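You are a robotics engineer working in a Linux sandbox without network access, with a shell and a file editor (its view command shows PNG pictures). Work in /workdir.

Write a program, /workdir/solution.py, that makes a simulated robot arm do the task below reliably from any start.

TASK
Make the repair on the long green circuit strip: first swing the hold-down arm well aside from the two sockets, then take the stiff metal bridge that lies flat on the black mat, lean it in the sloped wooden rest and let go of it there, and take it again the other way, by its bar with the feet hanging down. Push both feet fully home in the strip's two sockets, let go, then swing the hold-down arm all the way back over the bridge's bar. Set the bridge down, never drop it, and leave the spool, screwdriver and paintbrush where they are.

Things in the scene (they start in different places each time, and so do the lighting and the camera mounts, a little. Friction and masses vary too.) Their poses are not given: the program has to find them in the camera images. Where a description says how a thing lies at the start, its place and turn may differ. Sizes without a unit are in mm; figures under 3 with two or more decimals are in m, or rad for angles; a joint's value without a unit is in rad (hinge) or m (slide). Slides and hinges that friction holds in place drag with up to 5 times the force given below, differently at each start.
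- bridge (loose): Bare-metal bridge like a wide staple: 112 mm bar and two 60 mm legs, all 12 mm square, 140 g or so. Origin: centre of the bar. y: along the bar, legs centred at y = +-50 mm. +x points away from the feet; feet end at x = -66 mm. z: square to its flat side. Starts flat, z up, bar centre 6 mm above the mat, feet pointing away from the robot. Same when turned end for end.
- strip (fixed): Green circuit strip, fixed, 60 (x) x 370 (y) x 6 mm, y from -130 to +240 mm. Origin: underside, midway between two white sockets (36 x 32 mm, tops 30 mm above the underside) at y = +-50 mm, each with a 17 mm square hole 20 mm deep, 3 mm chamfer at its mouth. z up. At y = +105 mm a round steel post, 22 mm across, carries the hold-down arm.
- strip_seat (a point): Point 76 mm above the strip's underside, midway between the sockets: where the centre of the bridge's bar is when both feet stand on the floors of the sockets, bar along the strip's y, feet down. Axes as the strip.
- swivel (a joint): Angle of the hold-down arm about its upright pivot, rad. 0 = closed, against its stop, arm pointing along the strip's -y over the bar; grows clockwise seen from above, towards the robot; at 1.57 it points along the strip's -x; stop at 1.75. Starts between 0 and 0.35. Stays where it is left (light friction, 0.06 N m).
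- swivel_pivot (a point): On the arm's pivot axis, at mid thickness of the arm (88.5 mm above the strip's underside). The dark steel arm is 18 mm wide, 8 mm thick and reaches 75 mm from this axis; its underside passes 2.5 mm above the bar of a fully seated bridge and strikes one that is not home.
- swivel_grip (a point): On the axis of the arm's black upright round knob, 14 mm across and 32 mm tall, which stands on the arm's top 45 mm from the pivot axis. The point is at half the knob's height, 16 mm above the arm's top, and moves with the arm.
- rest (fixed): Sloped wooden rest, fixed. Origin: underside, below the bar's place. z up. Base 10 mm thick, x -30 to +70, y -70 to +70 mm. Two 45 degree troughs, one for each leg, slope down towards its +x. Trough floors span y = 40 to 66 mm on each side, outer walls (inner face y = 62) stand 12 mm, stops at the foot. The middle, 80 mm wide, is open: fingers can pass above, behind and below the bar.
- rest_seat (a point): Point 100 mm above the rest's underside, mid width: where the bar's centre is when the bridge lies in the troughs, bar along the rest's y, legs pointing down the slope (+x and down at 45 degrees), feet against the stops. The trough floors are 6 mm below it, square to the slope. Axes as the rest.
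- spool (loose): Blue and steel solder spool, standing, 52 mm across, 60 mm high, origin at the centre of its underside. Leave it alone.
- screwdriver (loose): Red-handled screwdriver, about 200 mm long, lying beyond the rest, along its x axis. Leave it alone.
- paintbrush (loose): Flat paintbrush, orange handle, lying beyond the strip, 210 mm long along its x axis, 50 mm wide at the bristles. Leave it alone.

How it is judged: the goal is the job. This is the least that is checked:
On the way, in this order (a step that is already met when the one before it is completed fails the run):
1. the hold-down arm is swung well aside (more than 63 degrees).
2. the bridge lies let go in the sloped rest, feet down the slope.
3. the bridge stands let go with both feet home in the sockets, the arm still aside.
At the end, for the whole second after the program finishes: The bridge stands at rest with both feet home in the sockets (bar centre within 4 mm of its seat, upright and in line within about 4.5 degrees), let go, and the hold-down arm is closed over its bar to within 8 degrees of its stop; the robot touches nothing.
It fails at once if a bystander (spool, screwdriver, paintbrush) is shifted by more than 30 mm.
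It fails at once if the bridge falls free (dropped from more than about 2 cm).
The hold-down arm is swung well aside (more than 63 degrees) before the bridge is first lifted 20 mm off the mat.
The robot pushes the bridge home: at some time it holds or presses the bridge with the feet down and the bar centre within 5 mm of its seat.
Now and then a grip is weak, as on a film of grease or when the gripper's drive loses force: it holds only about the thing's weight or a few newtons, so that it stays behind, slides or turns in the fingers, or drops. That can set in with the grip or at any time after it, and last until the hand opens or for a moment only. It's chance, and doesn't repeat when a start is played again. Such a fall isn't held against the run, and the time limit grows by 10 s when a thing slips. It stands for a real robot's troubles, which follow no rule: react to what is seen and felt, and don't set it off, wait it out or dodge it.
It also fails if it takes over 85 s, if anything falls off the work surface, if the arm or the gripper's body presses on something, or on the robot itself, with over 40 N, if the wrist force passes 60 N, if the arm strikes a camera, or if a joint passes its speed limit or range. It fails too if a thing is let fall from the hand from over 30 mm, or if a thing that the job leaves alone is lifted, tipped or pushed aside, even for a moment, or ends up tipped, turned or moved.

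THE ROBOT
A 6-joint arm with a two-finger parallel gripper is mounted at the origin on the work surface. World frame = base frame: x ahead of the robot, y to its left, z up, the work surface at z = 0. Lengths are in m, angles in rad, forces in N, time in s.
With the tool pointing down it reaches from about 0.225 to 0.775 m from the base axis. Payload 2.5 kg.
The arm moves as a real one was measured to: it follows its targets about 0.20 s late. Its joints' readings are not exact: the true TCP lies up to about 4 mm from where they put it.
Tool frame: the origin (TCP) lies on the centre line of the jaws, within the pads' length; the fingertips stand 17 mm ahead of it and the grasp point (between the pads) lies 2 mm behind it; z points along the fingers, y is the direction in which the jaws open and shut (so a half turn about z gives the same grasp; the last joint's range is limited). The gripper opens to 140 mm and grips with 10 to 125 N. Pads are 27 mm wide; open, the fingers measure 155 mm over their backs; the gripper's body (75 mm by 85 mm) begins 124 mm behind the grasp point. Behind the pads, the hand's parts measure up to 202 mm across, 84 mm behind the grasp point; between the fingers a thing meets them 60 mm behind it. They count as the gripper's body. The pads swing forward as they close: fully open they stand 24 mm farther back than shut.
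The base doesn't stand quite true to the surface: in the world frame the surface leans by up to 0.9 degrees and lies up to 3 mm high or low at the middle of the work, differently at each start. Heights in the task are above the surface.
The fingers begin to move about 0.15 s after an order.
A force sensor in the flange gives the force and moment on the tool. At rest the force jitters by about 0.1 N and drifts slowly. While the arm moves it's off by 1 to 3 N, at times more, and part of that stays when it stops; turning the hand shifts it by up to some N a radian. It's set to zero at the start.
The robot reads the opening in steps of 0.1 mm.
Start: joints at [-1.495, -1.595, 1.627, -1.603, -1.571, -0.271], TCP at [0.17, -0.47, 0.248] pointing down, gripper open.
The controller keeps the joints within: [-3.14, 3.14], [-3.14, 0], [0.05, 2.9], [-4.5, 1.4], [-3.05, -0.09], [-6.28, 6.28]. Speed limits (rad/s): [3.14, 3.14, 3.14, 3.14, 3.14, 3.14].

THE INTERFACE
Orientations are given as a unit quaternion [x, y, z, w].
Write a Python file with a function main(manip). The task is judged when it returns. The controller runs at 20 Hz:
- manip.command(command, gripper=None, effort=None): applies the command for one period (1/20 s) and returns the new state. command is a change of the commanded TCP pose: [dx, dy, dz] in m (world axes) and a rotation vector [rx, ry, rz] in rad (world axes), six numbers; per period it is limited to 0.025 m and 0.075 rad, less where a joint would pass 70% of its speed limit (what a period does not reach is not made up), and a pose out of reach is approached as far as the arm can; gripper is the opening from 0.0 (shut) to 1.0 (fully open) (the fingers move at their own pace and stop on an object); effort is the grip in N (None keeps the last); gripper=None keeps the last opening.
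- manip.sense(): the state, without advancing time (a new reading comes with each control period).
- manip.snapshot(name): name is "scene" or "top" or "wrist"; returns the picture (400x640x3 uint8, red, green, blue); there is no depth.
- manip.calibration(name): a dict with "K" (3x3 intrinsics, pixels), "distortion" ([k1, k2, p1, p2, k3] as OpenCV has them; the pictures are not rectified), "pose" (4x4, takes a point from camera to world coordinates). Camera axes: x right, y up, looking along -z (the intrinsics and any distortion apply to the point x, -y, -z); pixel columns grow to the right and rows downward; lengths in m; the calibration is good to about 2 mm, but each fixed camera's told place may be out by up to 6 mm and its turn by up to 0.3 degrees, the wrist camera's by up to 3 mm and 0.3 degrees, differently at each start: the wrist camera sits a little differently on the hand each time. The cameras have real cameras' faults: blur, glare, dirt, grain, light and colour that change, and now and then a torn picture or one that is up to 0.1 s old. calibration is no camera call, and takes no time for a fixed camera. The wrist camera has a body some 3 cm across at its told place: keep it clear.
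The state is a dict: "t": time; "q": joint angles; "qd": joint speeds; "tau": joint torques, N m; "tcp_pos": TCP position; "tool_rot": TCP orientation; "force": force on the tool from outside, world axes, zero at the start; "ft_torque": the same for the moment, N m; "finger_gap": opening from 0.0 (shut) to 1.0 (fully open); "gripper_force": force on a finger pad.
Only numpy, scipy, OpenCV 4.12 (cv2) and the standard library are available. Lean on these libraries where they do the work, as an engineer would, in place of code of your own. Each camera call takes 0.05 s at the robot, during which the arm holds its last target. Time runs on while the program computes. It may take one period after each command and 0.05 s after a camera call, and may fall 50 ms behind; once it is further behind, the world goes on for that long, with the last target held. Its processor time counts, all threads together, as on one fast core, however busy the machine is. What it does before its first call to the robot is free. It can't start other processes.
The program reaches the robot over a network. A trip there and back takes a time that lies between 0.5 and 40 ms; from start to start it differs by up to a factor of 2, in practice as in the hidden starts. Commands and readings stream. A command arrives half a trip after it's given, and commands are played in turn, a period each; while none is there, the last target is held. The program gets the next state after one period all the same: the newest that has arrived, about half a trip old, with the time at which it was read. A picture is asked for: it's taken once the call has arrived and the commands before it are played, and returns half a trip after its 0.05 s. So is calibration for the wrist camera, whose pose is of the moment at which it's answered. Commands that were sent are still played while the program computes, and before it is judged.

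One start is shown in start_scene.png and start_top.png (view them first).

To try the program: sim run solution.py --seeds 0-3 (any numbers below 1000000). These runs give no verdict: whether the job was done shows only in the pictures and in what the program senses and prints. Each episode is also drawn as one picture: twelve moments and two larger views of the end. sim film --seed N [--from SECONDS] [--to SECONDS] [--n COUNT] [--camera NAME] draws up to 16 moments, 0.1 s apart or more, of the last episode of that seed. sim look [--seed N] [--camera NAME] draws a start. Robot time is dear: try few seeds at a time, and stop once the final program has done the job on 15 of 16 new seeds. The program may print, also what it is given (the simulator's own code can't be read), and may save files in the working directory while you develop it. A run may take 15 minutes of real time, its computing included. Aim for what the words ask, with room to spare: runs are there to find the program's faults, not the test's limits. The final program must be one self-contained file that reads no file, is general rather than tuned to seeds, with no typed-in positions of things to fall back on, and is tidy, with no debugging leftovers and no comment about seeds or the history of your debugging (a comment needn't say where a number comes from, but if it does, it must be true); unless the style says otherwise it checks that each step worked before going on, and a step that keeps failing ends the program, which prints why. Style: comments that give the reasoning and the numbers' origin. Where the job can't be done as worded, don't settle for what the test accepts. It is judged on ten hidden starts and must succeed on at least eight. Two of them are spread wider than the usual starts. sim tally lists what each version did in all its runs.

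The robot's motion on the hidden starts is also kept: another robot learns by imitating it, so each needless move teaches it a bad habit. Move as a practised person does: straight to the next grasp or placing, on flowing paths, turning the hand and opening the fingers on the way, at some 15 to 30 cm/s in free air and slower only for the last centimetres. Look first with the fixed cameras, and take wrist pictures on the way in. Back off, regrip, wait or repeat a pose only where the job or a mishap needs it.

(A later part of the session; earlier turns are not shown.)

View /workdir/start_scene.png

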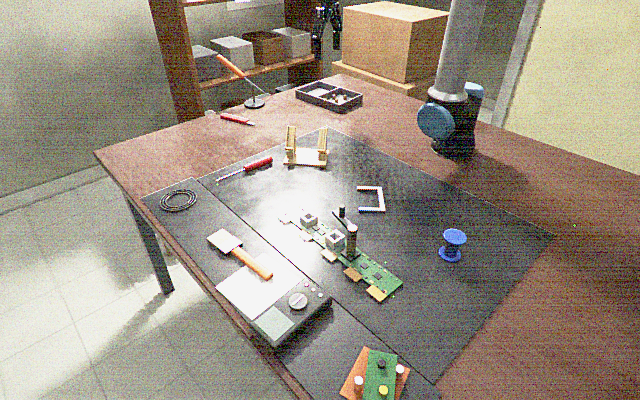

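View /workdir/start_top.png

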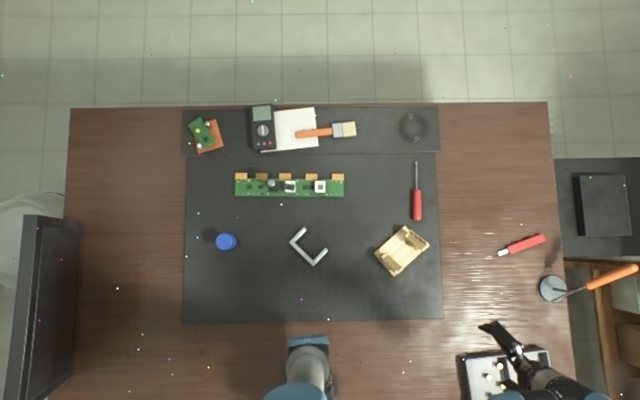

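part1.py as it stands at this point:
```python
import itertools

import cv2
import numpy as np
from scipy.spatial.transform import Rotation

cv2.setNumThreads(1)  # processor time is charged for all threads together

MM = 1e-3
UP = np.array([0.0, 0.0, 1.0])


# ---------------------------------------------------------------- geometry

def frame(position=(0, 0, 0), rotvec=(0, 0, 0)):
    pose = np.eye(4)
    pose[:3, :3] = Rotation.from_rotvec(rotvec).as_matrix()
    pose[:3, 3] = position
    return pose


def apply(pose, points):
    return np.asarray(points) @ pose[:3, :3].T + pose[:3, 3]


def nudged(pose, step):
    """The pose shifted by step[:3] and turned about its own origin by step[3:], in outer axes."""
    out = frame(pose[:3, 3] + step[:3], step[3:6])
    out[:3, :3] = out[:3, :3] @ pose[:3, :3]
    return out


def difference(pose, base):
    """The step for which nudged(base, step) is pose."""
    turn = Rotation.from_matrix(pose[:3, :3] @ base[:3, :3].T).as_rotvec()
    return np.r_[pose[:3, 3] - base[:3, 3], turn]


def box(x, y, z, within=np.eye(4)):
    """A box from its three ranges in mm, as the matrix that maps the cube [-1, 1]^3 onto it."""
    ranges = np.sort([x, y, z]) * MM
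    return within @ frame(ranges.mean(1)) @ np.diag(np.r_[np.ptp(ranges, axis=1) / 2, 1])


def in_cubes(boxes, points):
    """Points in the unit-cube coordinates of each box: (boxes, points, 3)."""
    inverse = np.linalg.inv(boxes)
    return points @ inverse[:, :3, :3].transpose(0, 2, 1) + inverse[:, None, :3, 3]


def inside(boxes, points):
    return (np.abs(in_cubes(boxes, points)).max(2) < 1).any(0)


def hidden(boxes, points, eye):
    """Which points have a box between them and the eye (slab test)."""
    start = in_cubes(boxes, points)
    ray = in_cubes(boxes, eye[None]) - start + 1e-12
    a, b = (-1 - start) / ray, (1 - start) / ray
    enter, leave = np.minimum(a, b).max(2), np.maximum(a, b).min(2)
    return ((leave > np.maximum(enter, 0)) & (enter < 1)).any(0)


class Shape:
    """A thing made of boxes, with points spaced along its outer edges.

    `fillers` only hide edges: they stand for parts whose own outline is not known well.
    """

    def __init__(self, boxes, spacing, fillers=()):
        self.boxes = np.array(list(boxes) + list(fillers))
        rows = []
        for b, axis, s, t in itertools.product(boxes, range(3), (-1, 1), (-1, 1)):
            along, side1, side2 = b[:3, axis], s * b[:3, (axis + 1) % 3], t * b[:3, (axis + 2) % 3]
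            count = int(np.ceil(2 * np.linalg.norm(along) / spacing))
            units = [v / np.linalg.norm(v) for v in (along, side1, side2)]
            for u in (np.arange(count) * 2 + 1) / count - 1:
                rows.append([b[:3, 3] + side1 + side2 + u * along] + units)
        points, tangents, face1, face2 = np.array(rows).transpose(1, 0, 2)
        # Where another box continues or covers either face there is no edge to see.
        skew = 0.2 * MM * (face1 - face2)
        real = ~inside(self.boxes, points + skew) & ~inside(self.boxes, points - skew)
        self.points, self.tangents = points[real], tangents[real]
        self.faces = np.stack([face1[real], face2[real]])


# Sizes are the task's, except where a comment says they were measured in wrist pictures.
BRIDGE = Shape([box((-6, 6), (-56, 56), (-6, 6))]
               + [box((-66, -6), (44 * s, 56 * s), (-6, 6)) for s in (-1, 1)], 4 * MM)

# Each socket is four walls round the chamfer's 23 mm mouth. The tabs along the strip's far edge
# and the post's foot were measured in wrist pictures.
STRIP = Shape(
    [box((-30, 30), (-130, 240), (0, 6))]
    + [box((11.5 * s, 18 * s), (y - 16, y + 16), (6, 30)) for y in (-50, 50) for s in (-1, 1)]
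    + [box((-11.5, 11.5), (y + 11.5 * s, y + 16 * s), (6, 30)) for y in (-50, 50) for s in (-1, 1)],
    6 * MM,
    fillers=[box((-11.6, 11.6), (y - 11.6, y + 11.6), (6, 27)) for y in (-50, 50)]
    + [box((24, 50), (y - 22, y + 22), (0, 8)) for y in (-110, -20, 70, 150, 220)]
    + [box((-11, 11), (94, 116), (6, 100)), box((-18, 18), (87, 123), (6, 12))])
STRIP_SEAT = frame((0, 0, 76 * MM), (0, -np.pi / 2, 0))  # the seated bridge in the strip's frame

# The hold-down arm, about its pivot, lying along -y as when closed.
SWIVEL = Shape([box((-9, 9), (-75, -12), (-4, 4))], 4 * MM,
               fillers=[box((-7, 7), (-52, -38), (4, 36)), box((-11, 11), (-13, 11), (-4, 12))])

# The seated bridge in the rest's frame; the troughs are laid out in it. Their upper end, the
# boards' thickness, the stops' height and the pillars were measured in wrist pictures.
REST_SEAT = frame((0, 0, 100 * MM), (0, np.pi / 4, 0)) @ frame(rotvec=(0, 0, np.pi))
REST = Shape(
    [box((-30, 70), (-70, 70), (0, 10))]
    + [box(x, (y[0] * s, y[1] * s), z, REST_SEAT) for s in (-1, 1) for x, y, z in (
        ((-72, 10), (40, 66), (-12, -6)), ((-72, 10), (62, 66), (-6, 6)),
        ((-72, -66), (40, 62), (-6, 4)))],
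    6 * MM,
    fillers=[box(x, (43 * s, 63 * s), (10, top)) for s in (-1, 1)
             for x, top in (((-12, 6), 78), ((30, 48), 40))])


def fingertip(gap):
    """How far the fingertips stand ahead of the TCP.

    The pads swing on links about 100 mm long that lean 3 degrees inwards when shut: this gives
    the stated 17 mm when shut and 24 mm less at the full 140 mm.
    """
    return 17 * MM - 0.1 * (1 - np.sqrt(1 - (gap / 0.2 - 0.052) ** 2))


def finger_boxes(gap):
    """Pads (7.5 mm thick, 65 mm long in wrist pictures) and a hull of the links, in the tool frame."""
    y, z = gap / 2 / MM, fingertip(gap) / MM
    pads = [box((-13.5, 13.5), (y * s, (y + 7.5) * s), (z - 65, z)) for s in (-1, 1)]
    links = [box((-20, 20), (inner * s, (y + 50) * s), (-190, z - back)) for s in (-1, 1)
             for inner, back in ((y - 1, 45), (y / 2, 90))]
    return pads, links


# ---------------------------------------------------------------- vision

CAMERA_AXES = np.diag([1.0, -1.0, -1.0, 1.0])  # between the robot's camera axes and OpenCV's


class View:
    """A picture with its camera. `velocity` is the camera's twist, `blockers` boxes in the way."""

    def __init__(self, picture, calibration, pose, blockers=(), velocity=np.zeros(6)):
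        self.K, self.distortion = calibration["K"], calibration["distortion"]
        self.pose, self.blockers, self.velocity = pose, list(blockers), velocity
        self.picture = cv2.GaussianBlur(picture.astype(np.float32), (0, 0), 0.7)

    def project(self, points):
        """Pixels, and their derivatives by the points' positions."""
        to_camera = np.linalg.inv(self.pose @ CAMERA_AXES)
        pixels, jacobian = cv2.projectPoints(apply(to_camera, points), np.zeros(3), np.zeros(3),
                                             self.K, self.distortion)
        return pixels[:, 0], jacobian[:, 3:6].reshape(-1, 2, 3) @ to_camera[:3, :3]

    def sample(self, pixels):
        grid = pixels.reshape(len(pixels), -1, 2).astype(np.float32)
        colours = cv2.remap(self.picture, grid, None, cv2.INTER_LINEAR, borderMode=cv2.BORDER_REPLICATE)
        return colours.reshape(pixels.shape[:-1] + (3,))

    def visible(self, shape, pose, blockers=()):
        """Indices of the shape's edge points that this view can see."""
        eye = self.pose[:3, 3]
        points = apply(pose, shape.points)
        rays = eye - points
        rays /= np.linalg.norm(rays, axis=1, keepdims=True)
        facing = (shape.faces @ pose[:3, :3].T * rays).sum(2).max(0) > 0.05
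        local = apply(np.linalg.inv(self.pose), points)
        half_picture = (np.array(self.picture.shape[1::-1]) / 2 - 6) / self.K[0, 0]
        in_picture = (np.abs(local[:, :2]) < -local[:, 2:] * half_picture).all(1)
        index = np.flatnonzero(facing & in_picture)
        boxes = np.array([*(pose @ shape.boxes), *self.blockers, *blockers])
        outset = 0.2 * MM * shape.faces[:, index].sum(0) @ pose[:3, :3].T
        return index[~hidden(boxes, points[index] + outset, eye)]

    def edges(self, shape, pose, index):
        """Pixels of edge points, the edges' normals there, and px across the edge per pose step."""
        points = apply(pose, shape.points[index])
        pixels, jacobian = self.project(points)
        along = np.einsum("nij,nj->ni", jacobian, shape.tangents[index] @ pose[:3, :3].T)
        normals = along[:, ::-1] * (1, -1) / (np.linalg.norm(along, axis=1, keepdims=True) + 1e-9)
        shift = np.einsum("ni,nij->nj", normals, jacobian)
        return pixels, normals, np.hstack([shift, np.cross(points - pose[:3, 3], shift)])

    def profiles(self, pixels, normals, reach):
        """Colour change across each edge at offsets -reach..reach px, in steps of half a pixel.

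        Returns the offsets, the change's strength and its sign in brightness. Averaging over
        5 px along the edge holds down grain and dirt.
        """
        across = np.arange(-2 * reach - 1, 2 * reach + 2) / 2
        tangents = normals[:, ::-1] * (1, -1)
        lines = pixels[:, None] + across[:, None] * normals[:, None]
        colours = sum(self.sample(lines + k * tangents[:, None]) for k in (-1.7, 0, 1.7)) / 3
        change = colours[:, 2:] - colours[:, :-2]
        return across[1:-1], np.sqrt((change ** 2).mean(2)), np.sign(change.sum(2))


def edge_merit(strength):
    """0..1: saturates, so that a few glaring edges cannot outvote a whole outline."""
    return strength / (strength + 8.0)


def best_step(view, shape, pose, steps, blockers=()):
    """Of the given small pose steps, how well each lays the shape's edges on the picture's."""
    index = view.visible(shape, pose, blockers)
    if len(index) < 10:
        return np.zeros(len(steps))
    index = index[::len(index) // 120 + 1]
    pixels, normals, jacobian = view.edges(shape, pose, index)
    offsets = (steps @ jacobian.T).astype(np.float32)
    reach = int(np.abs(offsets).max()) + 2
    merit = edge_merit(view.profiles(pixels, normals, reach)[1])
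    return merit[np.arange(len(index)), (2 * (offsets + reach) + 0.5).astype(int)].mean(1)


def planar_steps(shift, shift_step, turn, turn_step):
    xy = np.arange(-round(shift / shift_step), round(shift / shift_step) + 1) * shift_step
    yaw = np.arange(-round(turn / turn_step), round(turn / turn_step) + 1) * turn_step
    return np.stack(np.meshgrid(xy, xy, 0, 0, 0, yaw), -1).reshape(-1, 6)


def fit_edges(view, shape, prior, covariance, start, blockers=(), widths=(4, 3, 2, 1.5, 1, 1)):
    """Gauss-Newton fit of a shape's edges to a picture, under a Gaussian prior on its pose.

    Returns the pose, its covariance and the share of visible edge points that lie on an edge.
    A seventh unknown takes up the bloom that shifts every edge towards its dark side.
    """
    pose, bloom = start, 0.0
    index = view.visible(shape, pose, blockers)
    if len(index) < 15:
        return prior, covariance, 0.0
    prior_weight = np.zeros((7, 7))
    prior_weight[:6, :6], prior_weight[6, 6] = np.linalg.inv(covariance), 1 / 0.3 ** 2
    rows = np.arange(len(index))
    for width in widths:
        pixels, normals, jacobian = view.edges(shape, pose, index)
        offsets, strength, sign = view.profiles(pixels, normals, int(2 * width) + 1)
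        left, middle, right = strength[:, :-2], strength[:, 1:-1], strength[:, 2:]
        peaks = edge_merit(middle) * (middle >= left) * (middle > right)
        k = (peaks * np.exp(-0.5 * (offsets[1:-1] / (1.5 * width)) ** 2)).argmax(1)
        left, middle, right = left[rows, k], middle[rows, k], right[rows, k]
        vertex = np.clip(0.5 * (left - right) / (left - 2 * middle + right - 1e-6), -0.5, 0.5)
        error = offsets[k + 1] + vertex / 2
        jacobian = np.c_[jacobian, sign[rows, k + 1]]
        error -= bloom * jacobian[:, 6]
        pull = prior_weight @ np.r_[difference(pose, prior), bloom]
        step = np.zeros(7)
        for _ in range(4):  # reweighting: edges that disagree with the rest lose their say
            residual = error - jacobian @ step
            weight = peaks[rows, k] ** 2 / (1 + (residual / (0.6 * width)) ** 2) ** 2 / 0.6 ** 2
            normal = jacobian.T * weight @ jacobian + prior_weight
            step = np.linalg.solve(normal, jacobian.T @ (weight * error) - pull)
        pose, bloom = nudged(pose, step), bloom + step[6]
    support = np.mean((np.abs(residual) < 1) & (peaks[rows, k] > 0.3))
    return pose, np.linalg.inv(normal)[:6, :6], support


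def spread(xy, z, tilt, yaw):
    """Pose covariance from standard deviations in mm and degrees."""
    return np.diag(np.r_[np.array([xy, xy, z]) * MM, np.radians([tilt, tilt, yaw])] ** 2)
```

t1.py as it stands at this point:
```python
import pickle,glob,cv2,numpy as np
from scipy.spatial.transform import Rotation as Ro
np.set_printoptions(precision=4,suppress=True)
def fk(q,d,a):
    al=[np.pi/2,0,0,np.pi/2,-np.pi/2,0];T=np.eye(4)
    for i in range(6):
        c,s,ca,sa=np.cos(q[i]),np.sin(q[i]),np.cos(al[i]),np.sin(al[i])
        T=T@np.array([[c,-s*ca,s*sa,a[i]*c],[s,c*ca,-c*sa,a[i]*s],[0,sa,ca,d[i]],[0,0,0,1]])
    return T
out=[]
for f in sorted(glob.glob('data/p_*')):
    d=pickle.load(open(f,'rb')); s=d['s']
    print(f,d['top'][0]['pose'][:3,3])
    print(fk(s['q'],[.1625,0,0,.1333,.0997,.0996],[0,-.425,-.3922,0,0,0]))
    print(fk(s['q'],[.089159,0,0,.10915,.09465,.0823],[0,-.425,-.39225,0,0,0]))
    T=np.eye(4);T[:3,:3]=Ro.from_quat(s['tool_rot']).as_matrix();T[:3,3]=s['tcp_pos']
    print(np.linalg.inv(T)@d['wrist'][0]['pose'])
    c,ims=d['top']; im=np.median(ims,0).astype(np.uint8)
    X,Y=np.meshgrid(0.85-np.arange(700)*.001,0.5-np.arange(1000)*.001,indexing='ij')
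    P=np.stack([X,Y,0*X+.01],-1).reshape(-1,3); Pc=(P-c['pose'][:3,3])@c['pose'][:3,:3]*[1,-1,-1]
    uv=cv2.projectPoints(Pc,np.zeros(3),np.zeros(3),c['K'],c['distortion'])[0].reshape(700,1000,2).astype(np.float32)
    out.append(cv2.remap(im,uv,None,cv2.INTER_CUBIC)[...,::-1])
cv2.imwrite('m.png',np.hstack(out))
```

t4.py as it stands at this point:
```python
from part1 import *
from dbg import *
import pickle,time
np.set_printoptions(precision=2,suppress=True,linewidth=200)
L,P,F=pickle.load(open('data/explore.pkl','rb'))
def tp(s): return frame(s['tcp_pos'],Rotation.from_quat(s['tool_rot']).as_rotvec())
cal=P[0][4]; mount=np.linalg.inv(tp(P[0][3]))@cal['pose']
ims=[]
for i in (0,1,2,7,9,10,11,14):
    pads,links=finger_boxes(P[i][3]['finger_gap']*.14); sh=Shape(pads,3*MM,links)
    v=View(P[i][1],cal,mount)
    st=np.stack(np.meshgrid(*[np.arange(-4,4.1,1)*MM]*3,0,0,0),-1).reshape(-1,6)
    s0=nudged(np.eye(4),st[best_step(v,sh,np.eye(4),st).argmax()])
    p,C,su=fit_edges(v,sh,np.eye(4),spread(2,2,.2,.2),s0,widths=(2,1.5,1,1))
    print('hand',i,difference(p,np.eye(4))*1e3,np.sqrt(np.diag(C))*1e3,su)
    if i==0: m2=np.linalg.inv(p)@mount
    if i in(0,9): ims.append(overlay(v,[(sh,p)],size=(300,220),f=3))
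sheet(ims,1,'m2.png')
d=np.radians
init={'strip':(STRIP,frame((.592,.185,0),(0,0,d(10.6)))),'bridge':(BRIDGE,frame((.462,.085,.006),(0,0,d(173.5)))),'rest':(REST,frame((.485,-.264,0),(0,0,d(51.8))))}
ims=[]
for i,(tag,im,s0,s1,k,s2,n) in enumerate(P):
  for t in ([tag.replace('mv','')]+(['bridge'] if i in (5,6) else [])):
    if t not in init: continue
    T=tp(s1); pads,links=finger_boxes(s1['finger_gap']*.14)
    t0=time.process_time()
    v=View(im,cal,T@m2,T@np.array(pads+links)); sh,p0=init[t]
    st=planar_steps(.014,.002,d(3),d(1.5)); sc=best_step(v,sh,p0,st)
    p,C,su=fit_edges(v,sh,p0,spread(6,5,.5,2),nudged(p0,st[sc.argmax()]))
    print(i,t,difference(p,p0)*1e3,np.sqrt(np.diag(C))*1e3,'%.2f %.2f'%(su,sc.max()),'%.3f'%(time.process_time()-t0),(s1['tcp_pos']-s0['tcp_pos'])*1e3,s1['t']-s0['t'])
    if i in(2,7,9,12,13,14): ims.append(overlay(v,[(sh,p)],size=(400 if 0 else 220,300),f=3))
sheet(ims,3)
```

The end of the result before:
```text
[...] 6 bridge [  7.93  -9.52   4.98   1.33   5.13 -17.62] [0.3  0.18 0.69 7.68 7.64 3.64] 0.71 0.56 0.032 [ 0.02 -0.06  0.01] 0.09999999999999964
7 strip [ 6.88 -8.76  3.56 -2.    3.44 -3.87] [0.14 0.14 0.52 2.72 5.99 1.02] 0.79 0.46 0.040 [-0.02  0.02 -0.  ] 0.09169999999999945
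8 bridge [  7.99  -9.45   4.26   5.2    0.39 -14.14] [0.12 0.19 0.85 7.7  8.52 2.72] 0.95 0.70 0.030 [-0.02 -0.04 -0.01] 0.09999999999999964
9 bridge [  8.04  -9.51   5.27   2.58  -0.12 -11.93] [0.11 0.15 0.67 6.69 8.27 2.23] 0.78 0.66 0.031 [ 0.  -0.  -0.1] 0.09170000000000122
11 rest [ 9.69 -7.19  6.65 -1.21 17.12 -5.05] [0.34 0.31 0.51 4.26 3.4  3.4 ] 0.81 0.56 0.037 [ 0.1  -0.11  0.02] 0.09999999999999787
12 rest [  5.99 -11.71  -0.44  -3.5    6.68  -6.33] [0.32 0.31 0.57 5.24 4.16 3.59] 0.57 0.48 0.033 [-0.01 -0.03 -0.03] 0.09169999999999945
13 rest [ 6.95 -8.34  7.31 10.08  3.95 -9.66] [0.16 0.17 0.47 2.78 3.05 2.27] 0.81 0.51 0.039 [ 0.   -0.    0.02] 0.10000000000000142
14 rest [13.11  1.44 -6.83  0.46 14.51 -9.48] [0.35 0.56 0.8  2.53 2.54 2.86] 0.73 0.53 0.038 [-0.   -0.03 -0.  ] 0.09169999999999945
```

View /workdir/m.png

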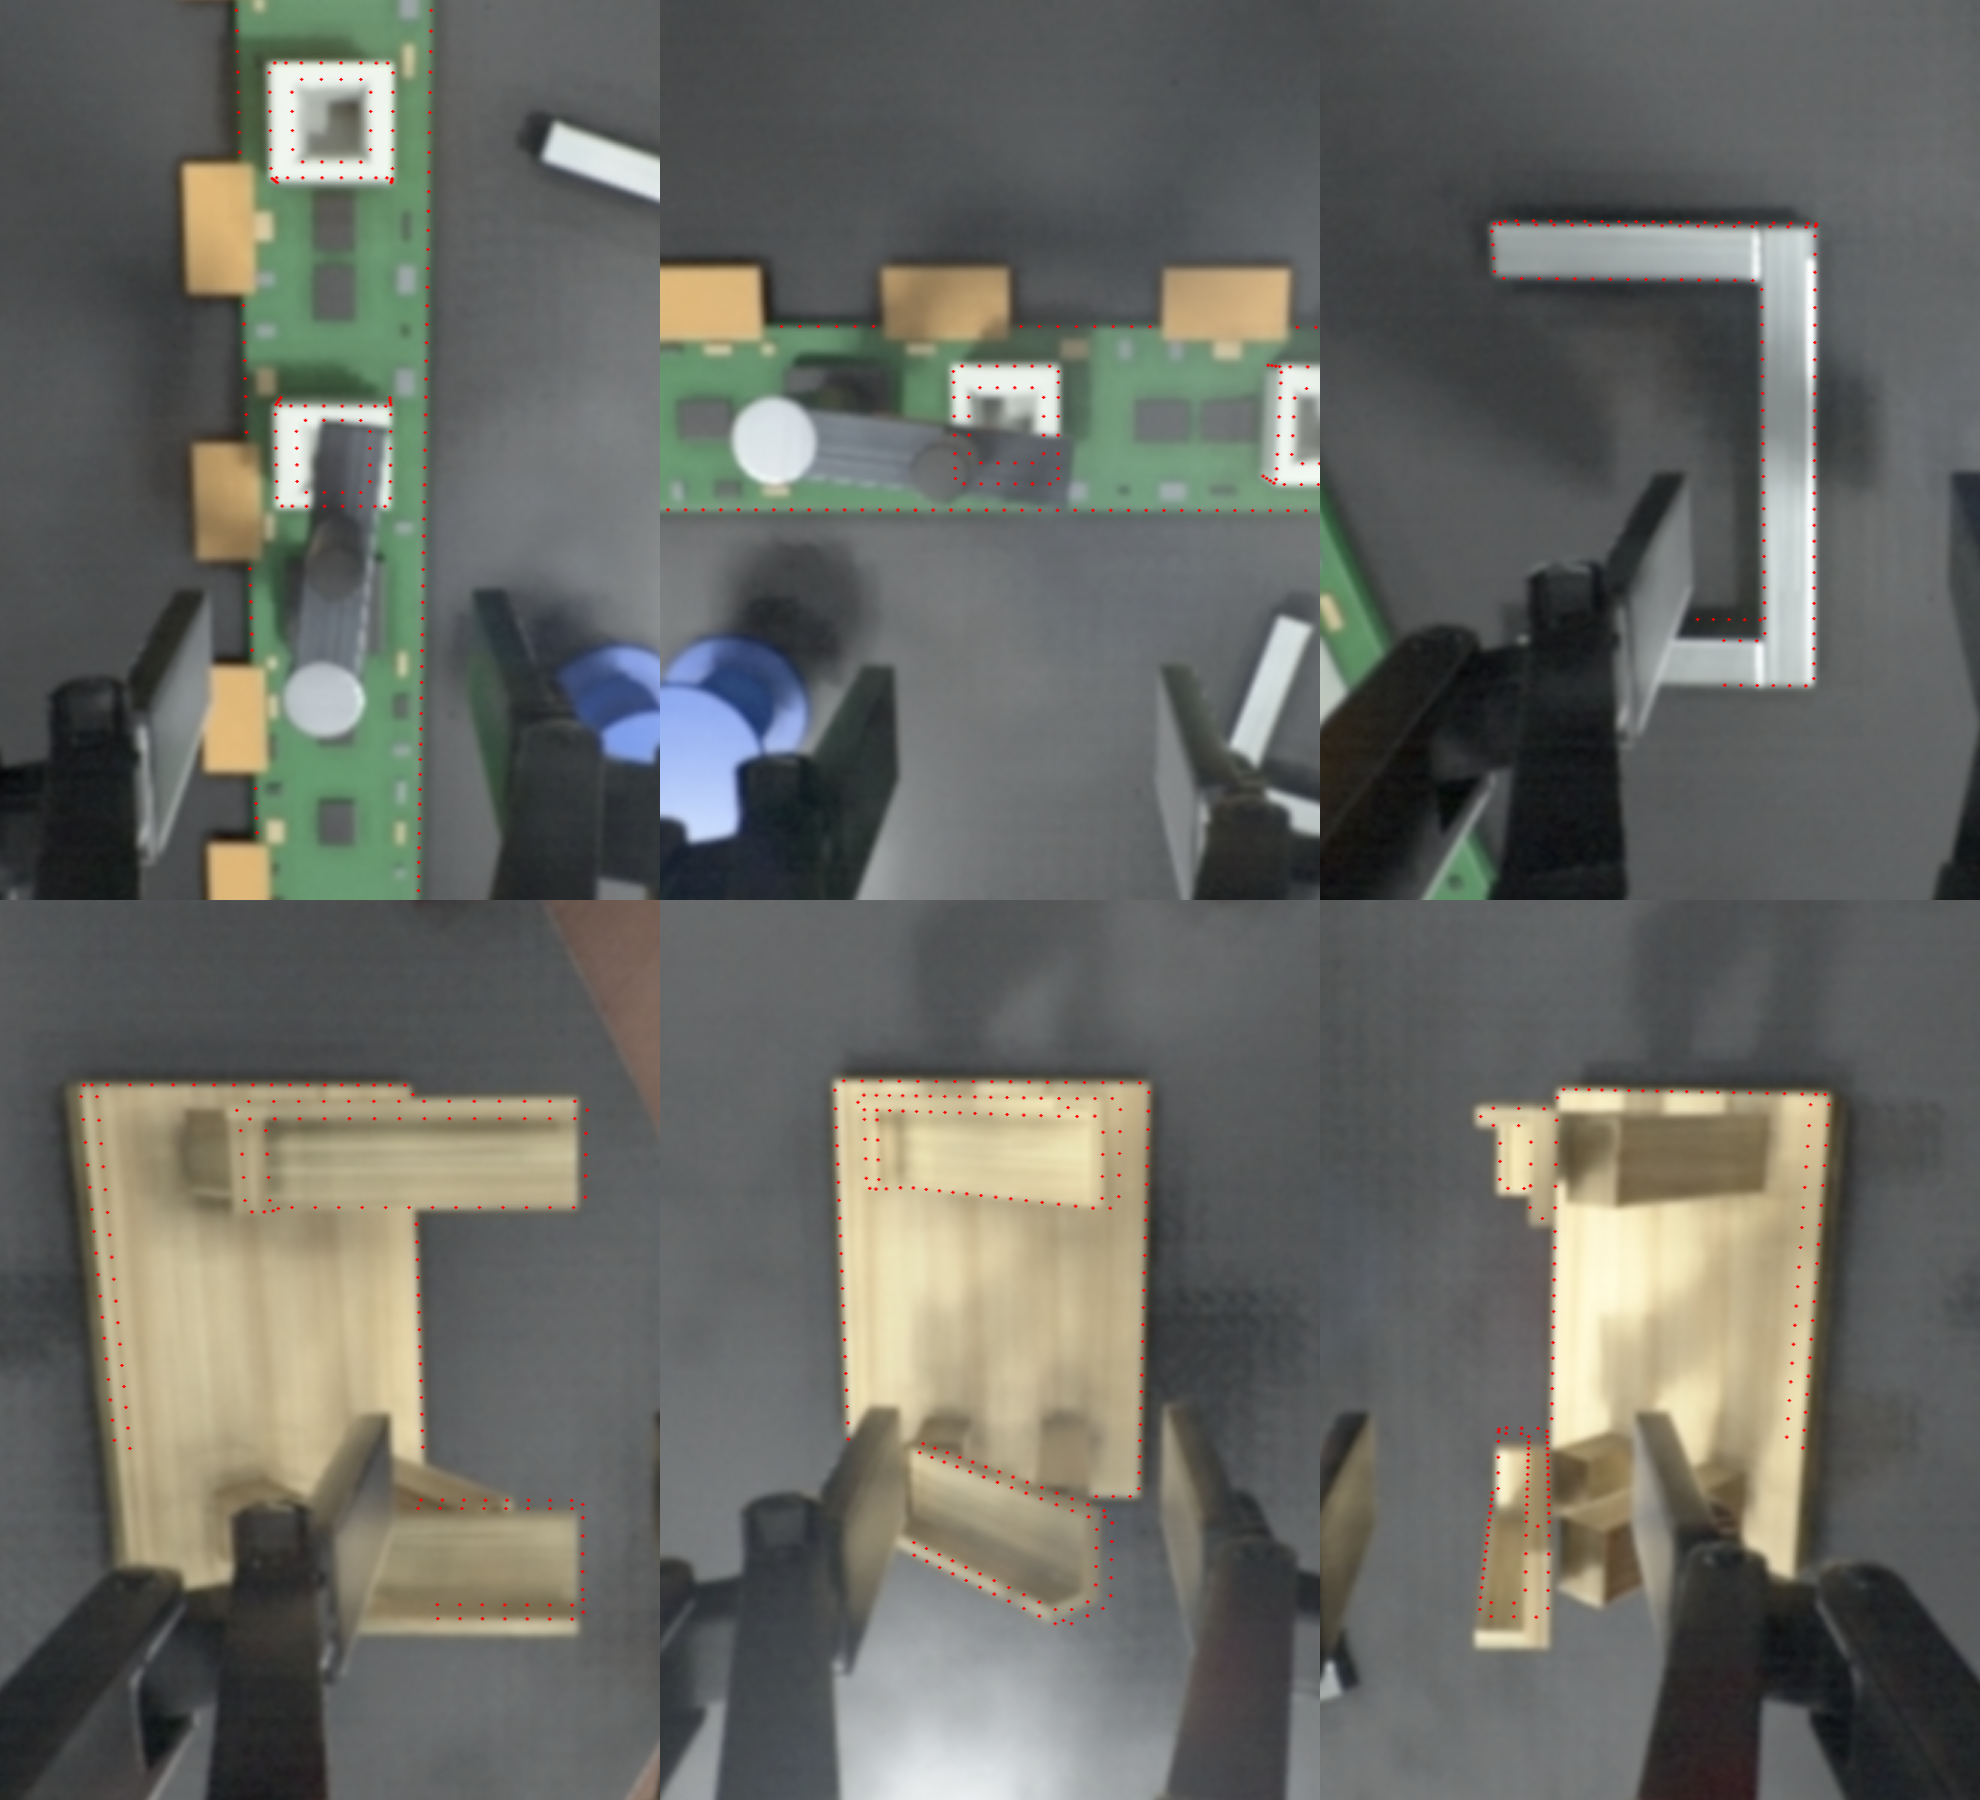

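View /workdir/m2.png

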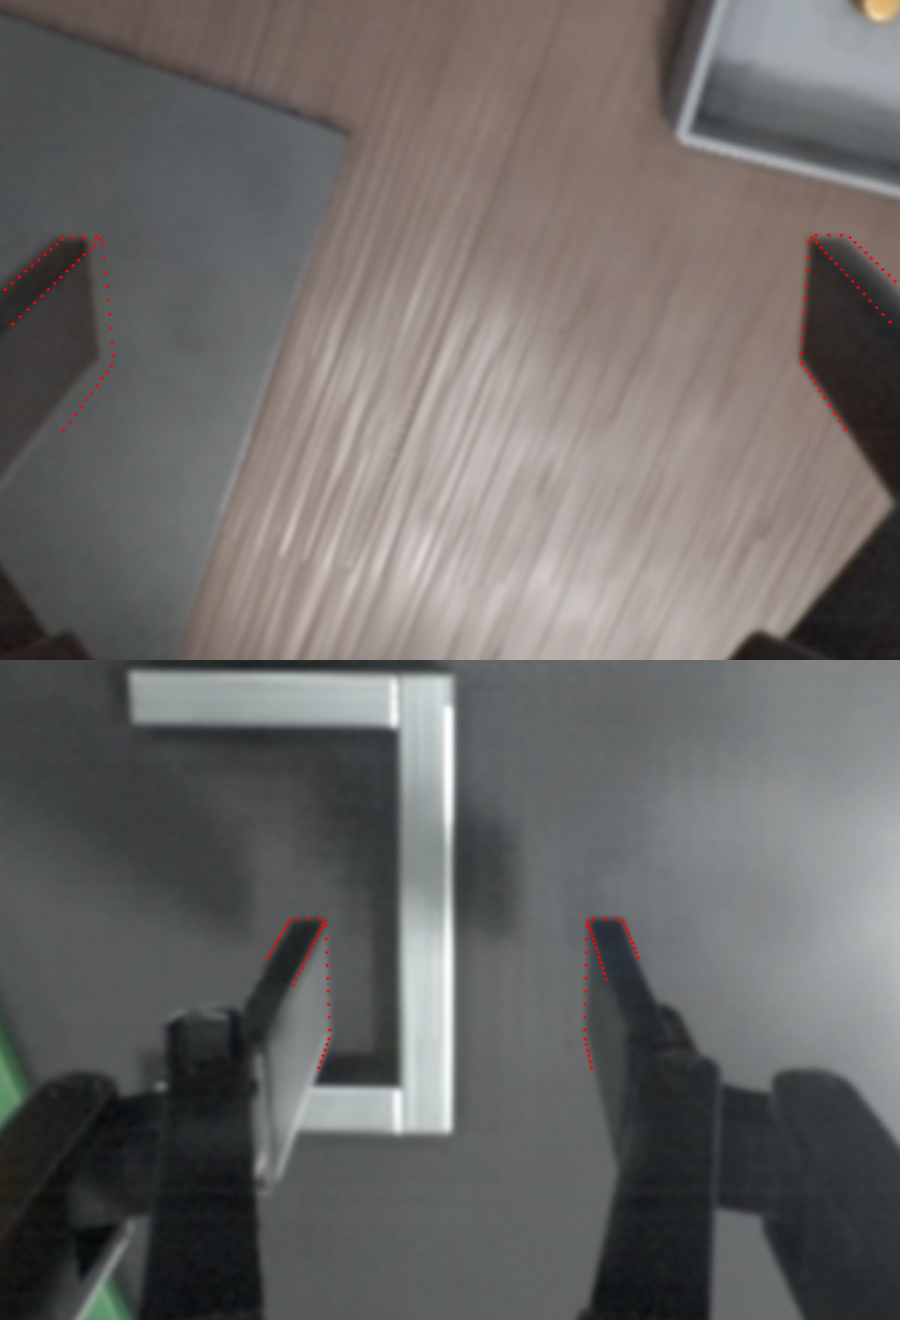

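```bash
cd /workdir; python3 - <<'E'
s=open('part1.py').read()
a=s.index('def best_step');b=s.index('def fit_edges')
s=s[:a]+'''NORMAL_DRAWS = norm.ppf(qmc.Sobol(6, seed=1).random(1024))  # evenly spread trial steps


def search_edges(view, shape, pose, covariance, blockers=()):
    """Cross-entropy search for the pose that lays most edge points on edges of the picture.

    It starts on smeared edges and sharpens them as it narrows, so that it is not caught by
    one of the many edges that run parallel to the right one.
    """
    index = view.visible(shape, pose, blockers)
    if len(index) < 15:
        return pose
    index = index[np.linspace(0, len(index) - 1, min(len(index), 110)).astype(int)]
    prior, prior_weight, cloud = pose, np.linalg.inv(covariance), 1.5 * covariance
    for smear in (2.0, 1.4, 1.0, 0.7, 0.5):
        pixels, normals, jacobian = view.edges(shape, pose, index)
        steps = NORMAL_DRAWS @ np.linalg.cholesky(cloud).T
        offsets = steps @ jacobian.T
        reach = min(int(np.abs(offsets).max()) + 2, 40)
        merit = edge_merit(view.profiles(pixels, normals, reach)[1])
        merit = gaussian_filter1d(merit, 2 * smear, axis=1)
        columns = np.clip(2 * (offsets + reach) + 0.5, 0, 4 * reach).astype(int)
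        strayed = steps + difference(pose, prior)
        score = (merit[np.arange(len(index)), columns].mean(1)
                 - 0.002 * (strayed @ prior_weight * strayed).sum(1))
        elite = steps[np.argsort(-score)[:24]]
        pose = nudged(pose, elite[:6].mean(0))
        cloud = 1.5 * np.cov(elite.T) + 0.1 * cloud
    return pose


'''+s[b:]
s=s.replace("from scipy.spatial.transform import Rotation","from scipy.ndimage import gaussian_filter1d\nfrom scipy.spatial.transform import Rotation\nfrom scipy.stats import norm, qmc")
s=s.replace("start, blockers=(), widths=(4, 3, 2, 1.5, 1, 1))","blockers=())").replace("pose, bloom = start, 0.0","pose, bloom = search_edges(view, shape, prior, covariance, blockers), 0.0").replace("in widths:","in (2, 1.4, 1, 1):")
s=s.replace("(-72, 10)","(-72, 8)")
open('part1.py','w').write(s)
s=open('t4.py').read()
s=s.replace("    st=np.stack(np.meshgrid(*[np.arange(-4,4.1,1)*MM]*3,0,0,0),-1).reshape(-1,6)\n    s0=nudged(np.eye(4),st[best_step(v,sh,np.eye(4),st).argmax()])\n","").replace(",s0,widths=(2,1.5,1,1)","").replace("if i==0: m2","if i==9: m2")
s=s.replace("    st=planar_steps(.014,.002,d(3),d(1.5)); sc=best_step(v,sh,p0,st)\n","").replace(",nudged(p0,st[sc.argmax()])","").replace("'%.2f %.2f'%(su,sc.max())","'%.2f'%su").replace("spread(6,5,.5,2)","spread(7,4,.5,1.5)")
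open('t4.py','w').write(s)
E
export OPENBLAS_NUM_THREADS=1; python3 t4.py
```

View /workdir/m.png

View /workdir/m2.png

```text
hand 0 [-2.16 -1.63 -0.83  1.19  0.15 -1.51] [0.23 0.15 0.54 3.25 3.44 2.41] 0.5833333333333334
hand 1 [-1.65 -1.6  -0.87  0.15  0.02 -0.25] [0.36 0.14 1.07 3.3  3.47 3.3 ] 0.7108433734939759
hand 2 [-2.39 -1.78 -0.24  0.25 -0.09 -0.73] [0.28 0.13 1.11 3.29 3.46 3.33] 0.8765432098765432
hand 7 [-2.   -1.87 -1.82 -0.57  0.06 -0.15] [0.3  0.11 0.96 3.32 3.47 3.16] 0.6666666666666666
hand 9 [-2.22 -1.9  -0.18 -0.55 -0.16 -0.36] [0.25 0.1  0.88 3.29 3.46 3.15] 0.9382716049382716
hand 10 [-1.87 -2.24 -0.56 -0.21 -0.07 -0.07] [0.8  0.29 1.92 3.47 3.49 3.49] 0.5
hand 11 [-2.39 -1.07 -0.75  0.9   0.08  0.35] [0.28 0.13 1.27 3.3  3.46 3.3 ] 0.6385542168674698
hand 14 [-2.05 -2.14 -1.66 -1.34 -0.23 -0.56] [0.21 0.1  0.95 3.14 3.44 3.14] 0.8313253012048193
1 strip [  6.92 -10.63   0.66  -1.08   3.73  -1.44] [0.16 0.18 1.14 4.46 6.39 1.2 ] 0.86 0.037 [0.04 0.07 0.01] 0.09160000000000057
2 strip [  6.6  -10.68   1.46  -1.24   6.19  -2.14] [0.12 0.15 0.78 3.28 5.47 1.  ] 0.82 0.033 [ 0.01  0.01 -0.11] 0.10000000000000053
3 strip [  7.39 -15.02   0.98   5.1    9.14  -2.06] [0.13 0.21 1.   3.87 5.61 1.02] 0.79 0.037 [ 1.55 -8.05  0.01] 0.09170000000000034
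4 strip [  7.45 -16.69   3.51   2.73   5.85  -2.  ] [0.13 0.16 0.56 2.76 5.67 1.01] 0.80 0.034 [ 1.72 -9.03 -0.01] 0.09169999999999945
5 strip [  7.42 -17.49   2.77   2.98   5.59  -2.28] [0.13 0.17 0.57 2.54 5.7  1.03] 0.87 0.034 [  2.01 -10.6   -0.01] 0.09999999999999964
5 bridge [  9.53 -16.62   5.12   2.74  -1.64 -10.66] [0.23 0.13 0.61 7.22 7.3  2.83] 0.76 0.033 [  2.01 -10.6   -0.01] 0.09999999999999964
6 strip [  5.49 -10.15   0.55   1.15   7.14  -2.41] [0.14 0.28 0.59 4.8  5.72 1.34] 0.91 0.036 [ 0.02 -0.06  0.01] 0.09999999999999964
6 bridge [  6.56  -9.4    2.19   0.72   5.42 -15.17] [0.29 0.18 0.69 7.73 7.57 3.62] 0.70 0.031 [ 0.02 -0.06  0.01] 0.09999999999999964
7 strip [  6.52 -10.11   0.89  -0.32   3.53  -2.11] [0.14 0.14 0.52 2.72 5.99 1.01] 0.79 0.036 [-0.02  0.02 -0.  ] 0.09169999999999945
8 bridge [  6.62  -8.65   1.74   4.52   0.63 -12.51] [0.12 0.19 0.82 7.73 8.49 2.77] 0.93 0.034 [-0.02 -0.04 -0.01] 0.09999999999999964
9 bridge [ 6.56 -8.61  2.57  1.71  0.14 -9.96] [0.11 0.15 0.65 6.68 8.25 2.23] 0.79 0.035 [ 0.  -0.  -0.1] 0.09170000000000122
11 rest [ 7.3  -9.03  5.5  -2.33 18.29 -4.01] [0.31 0.24 0.41 3.13 2.96 3.29] 0.88 0.037 [ 0.1  -0.11  0.02] 0.09999999999999787
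12 rest [ 6.99 -8.87  5.08 -2.08 18.38 -4.66] [0.24 0.19 0.31 2.65 2.49 2.86] 0.93 0.036 [-0.01 -0.03 -0.03] 0.09169999999999945
13 rest [ 5.58 -8.88  3.81  2.07 11.22 -9.44] [0.15 0.17 0.43 2.71 2.95 2.26] 0.90 0.033 [ 0.   -0.    0.02] 0.10000000000000142
14 rest [ 5.26 -7.73  3.38  3.26 14.19 -7.88] [0.19 0.32 0.38 2.09 2.03 2.48] 0.92 0.035 [-0.   -0.03 -0.  ] 0.09169999999999945
```

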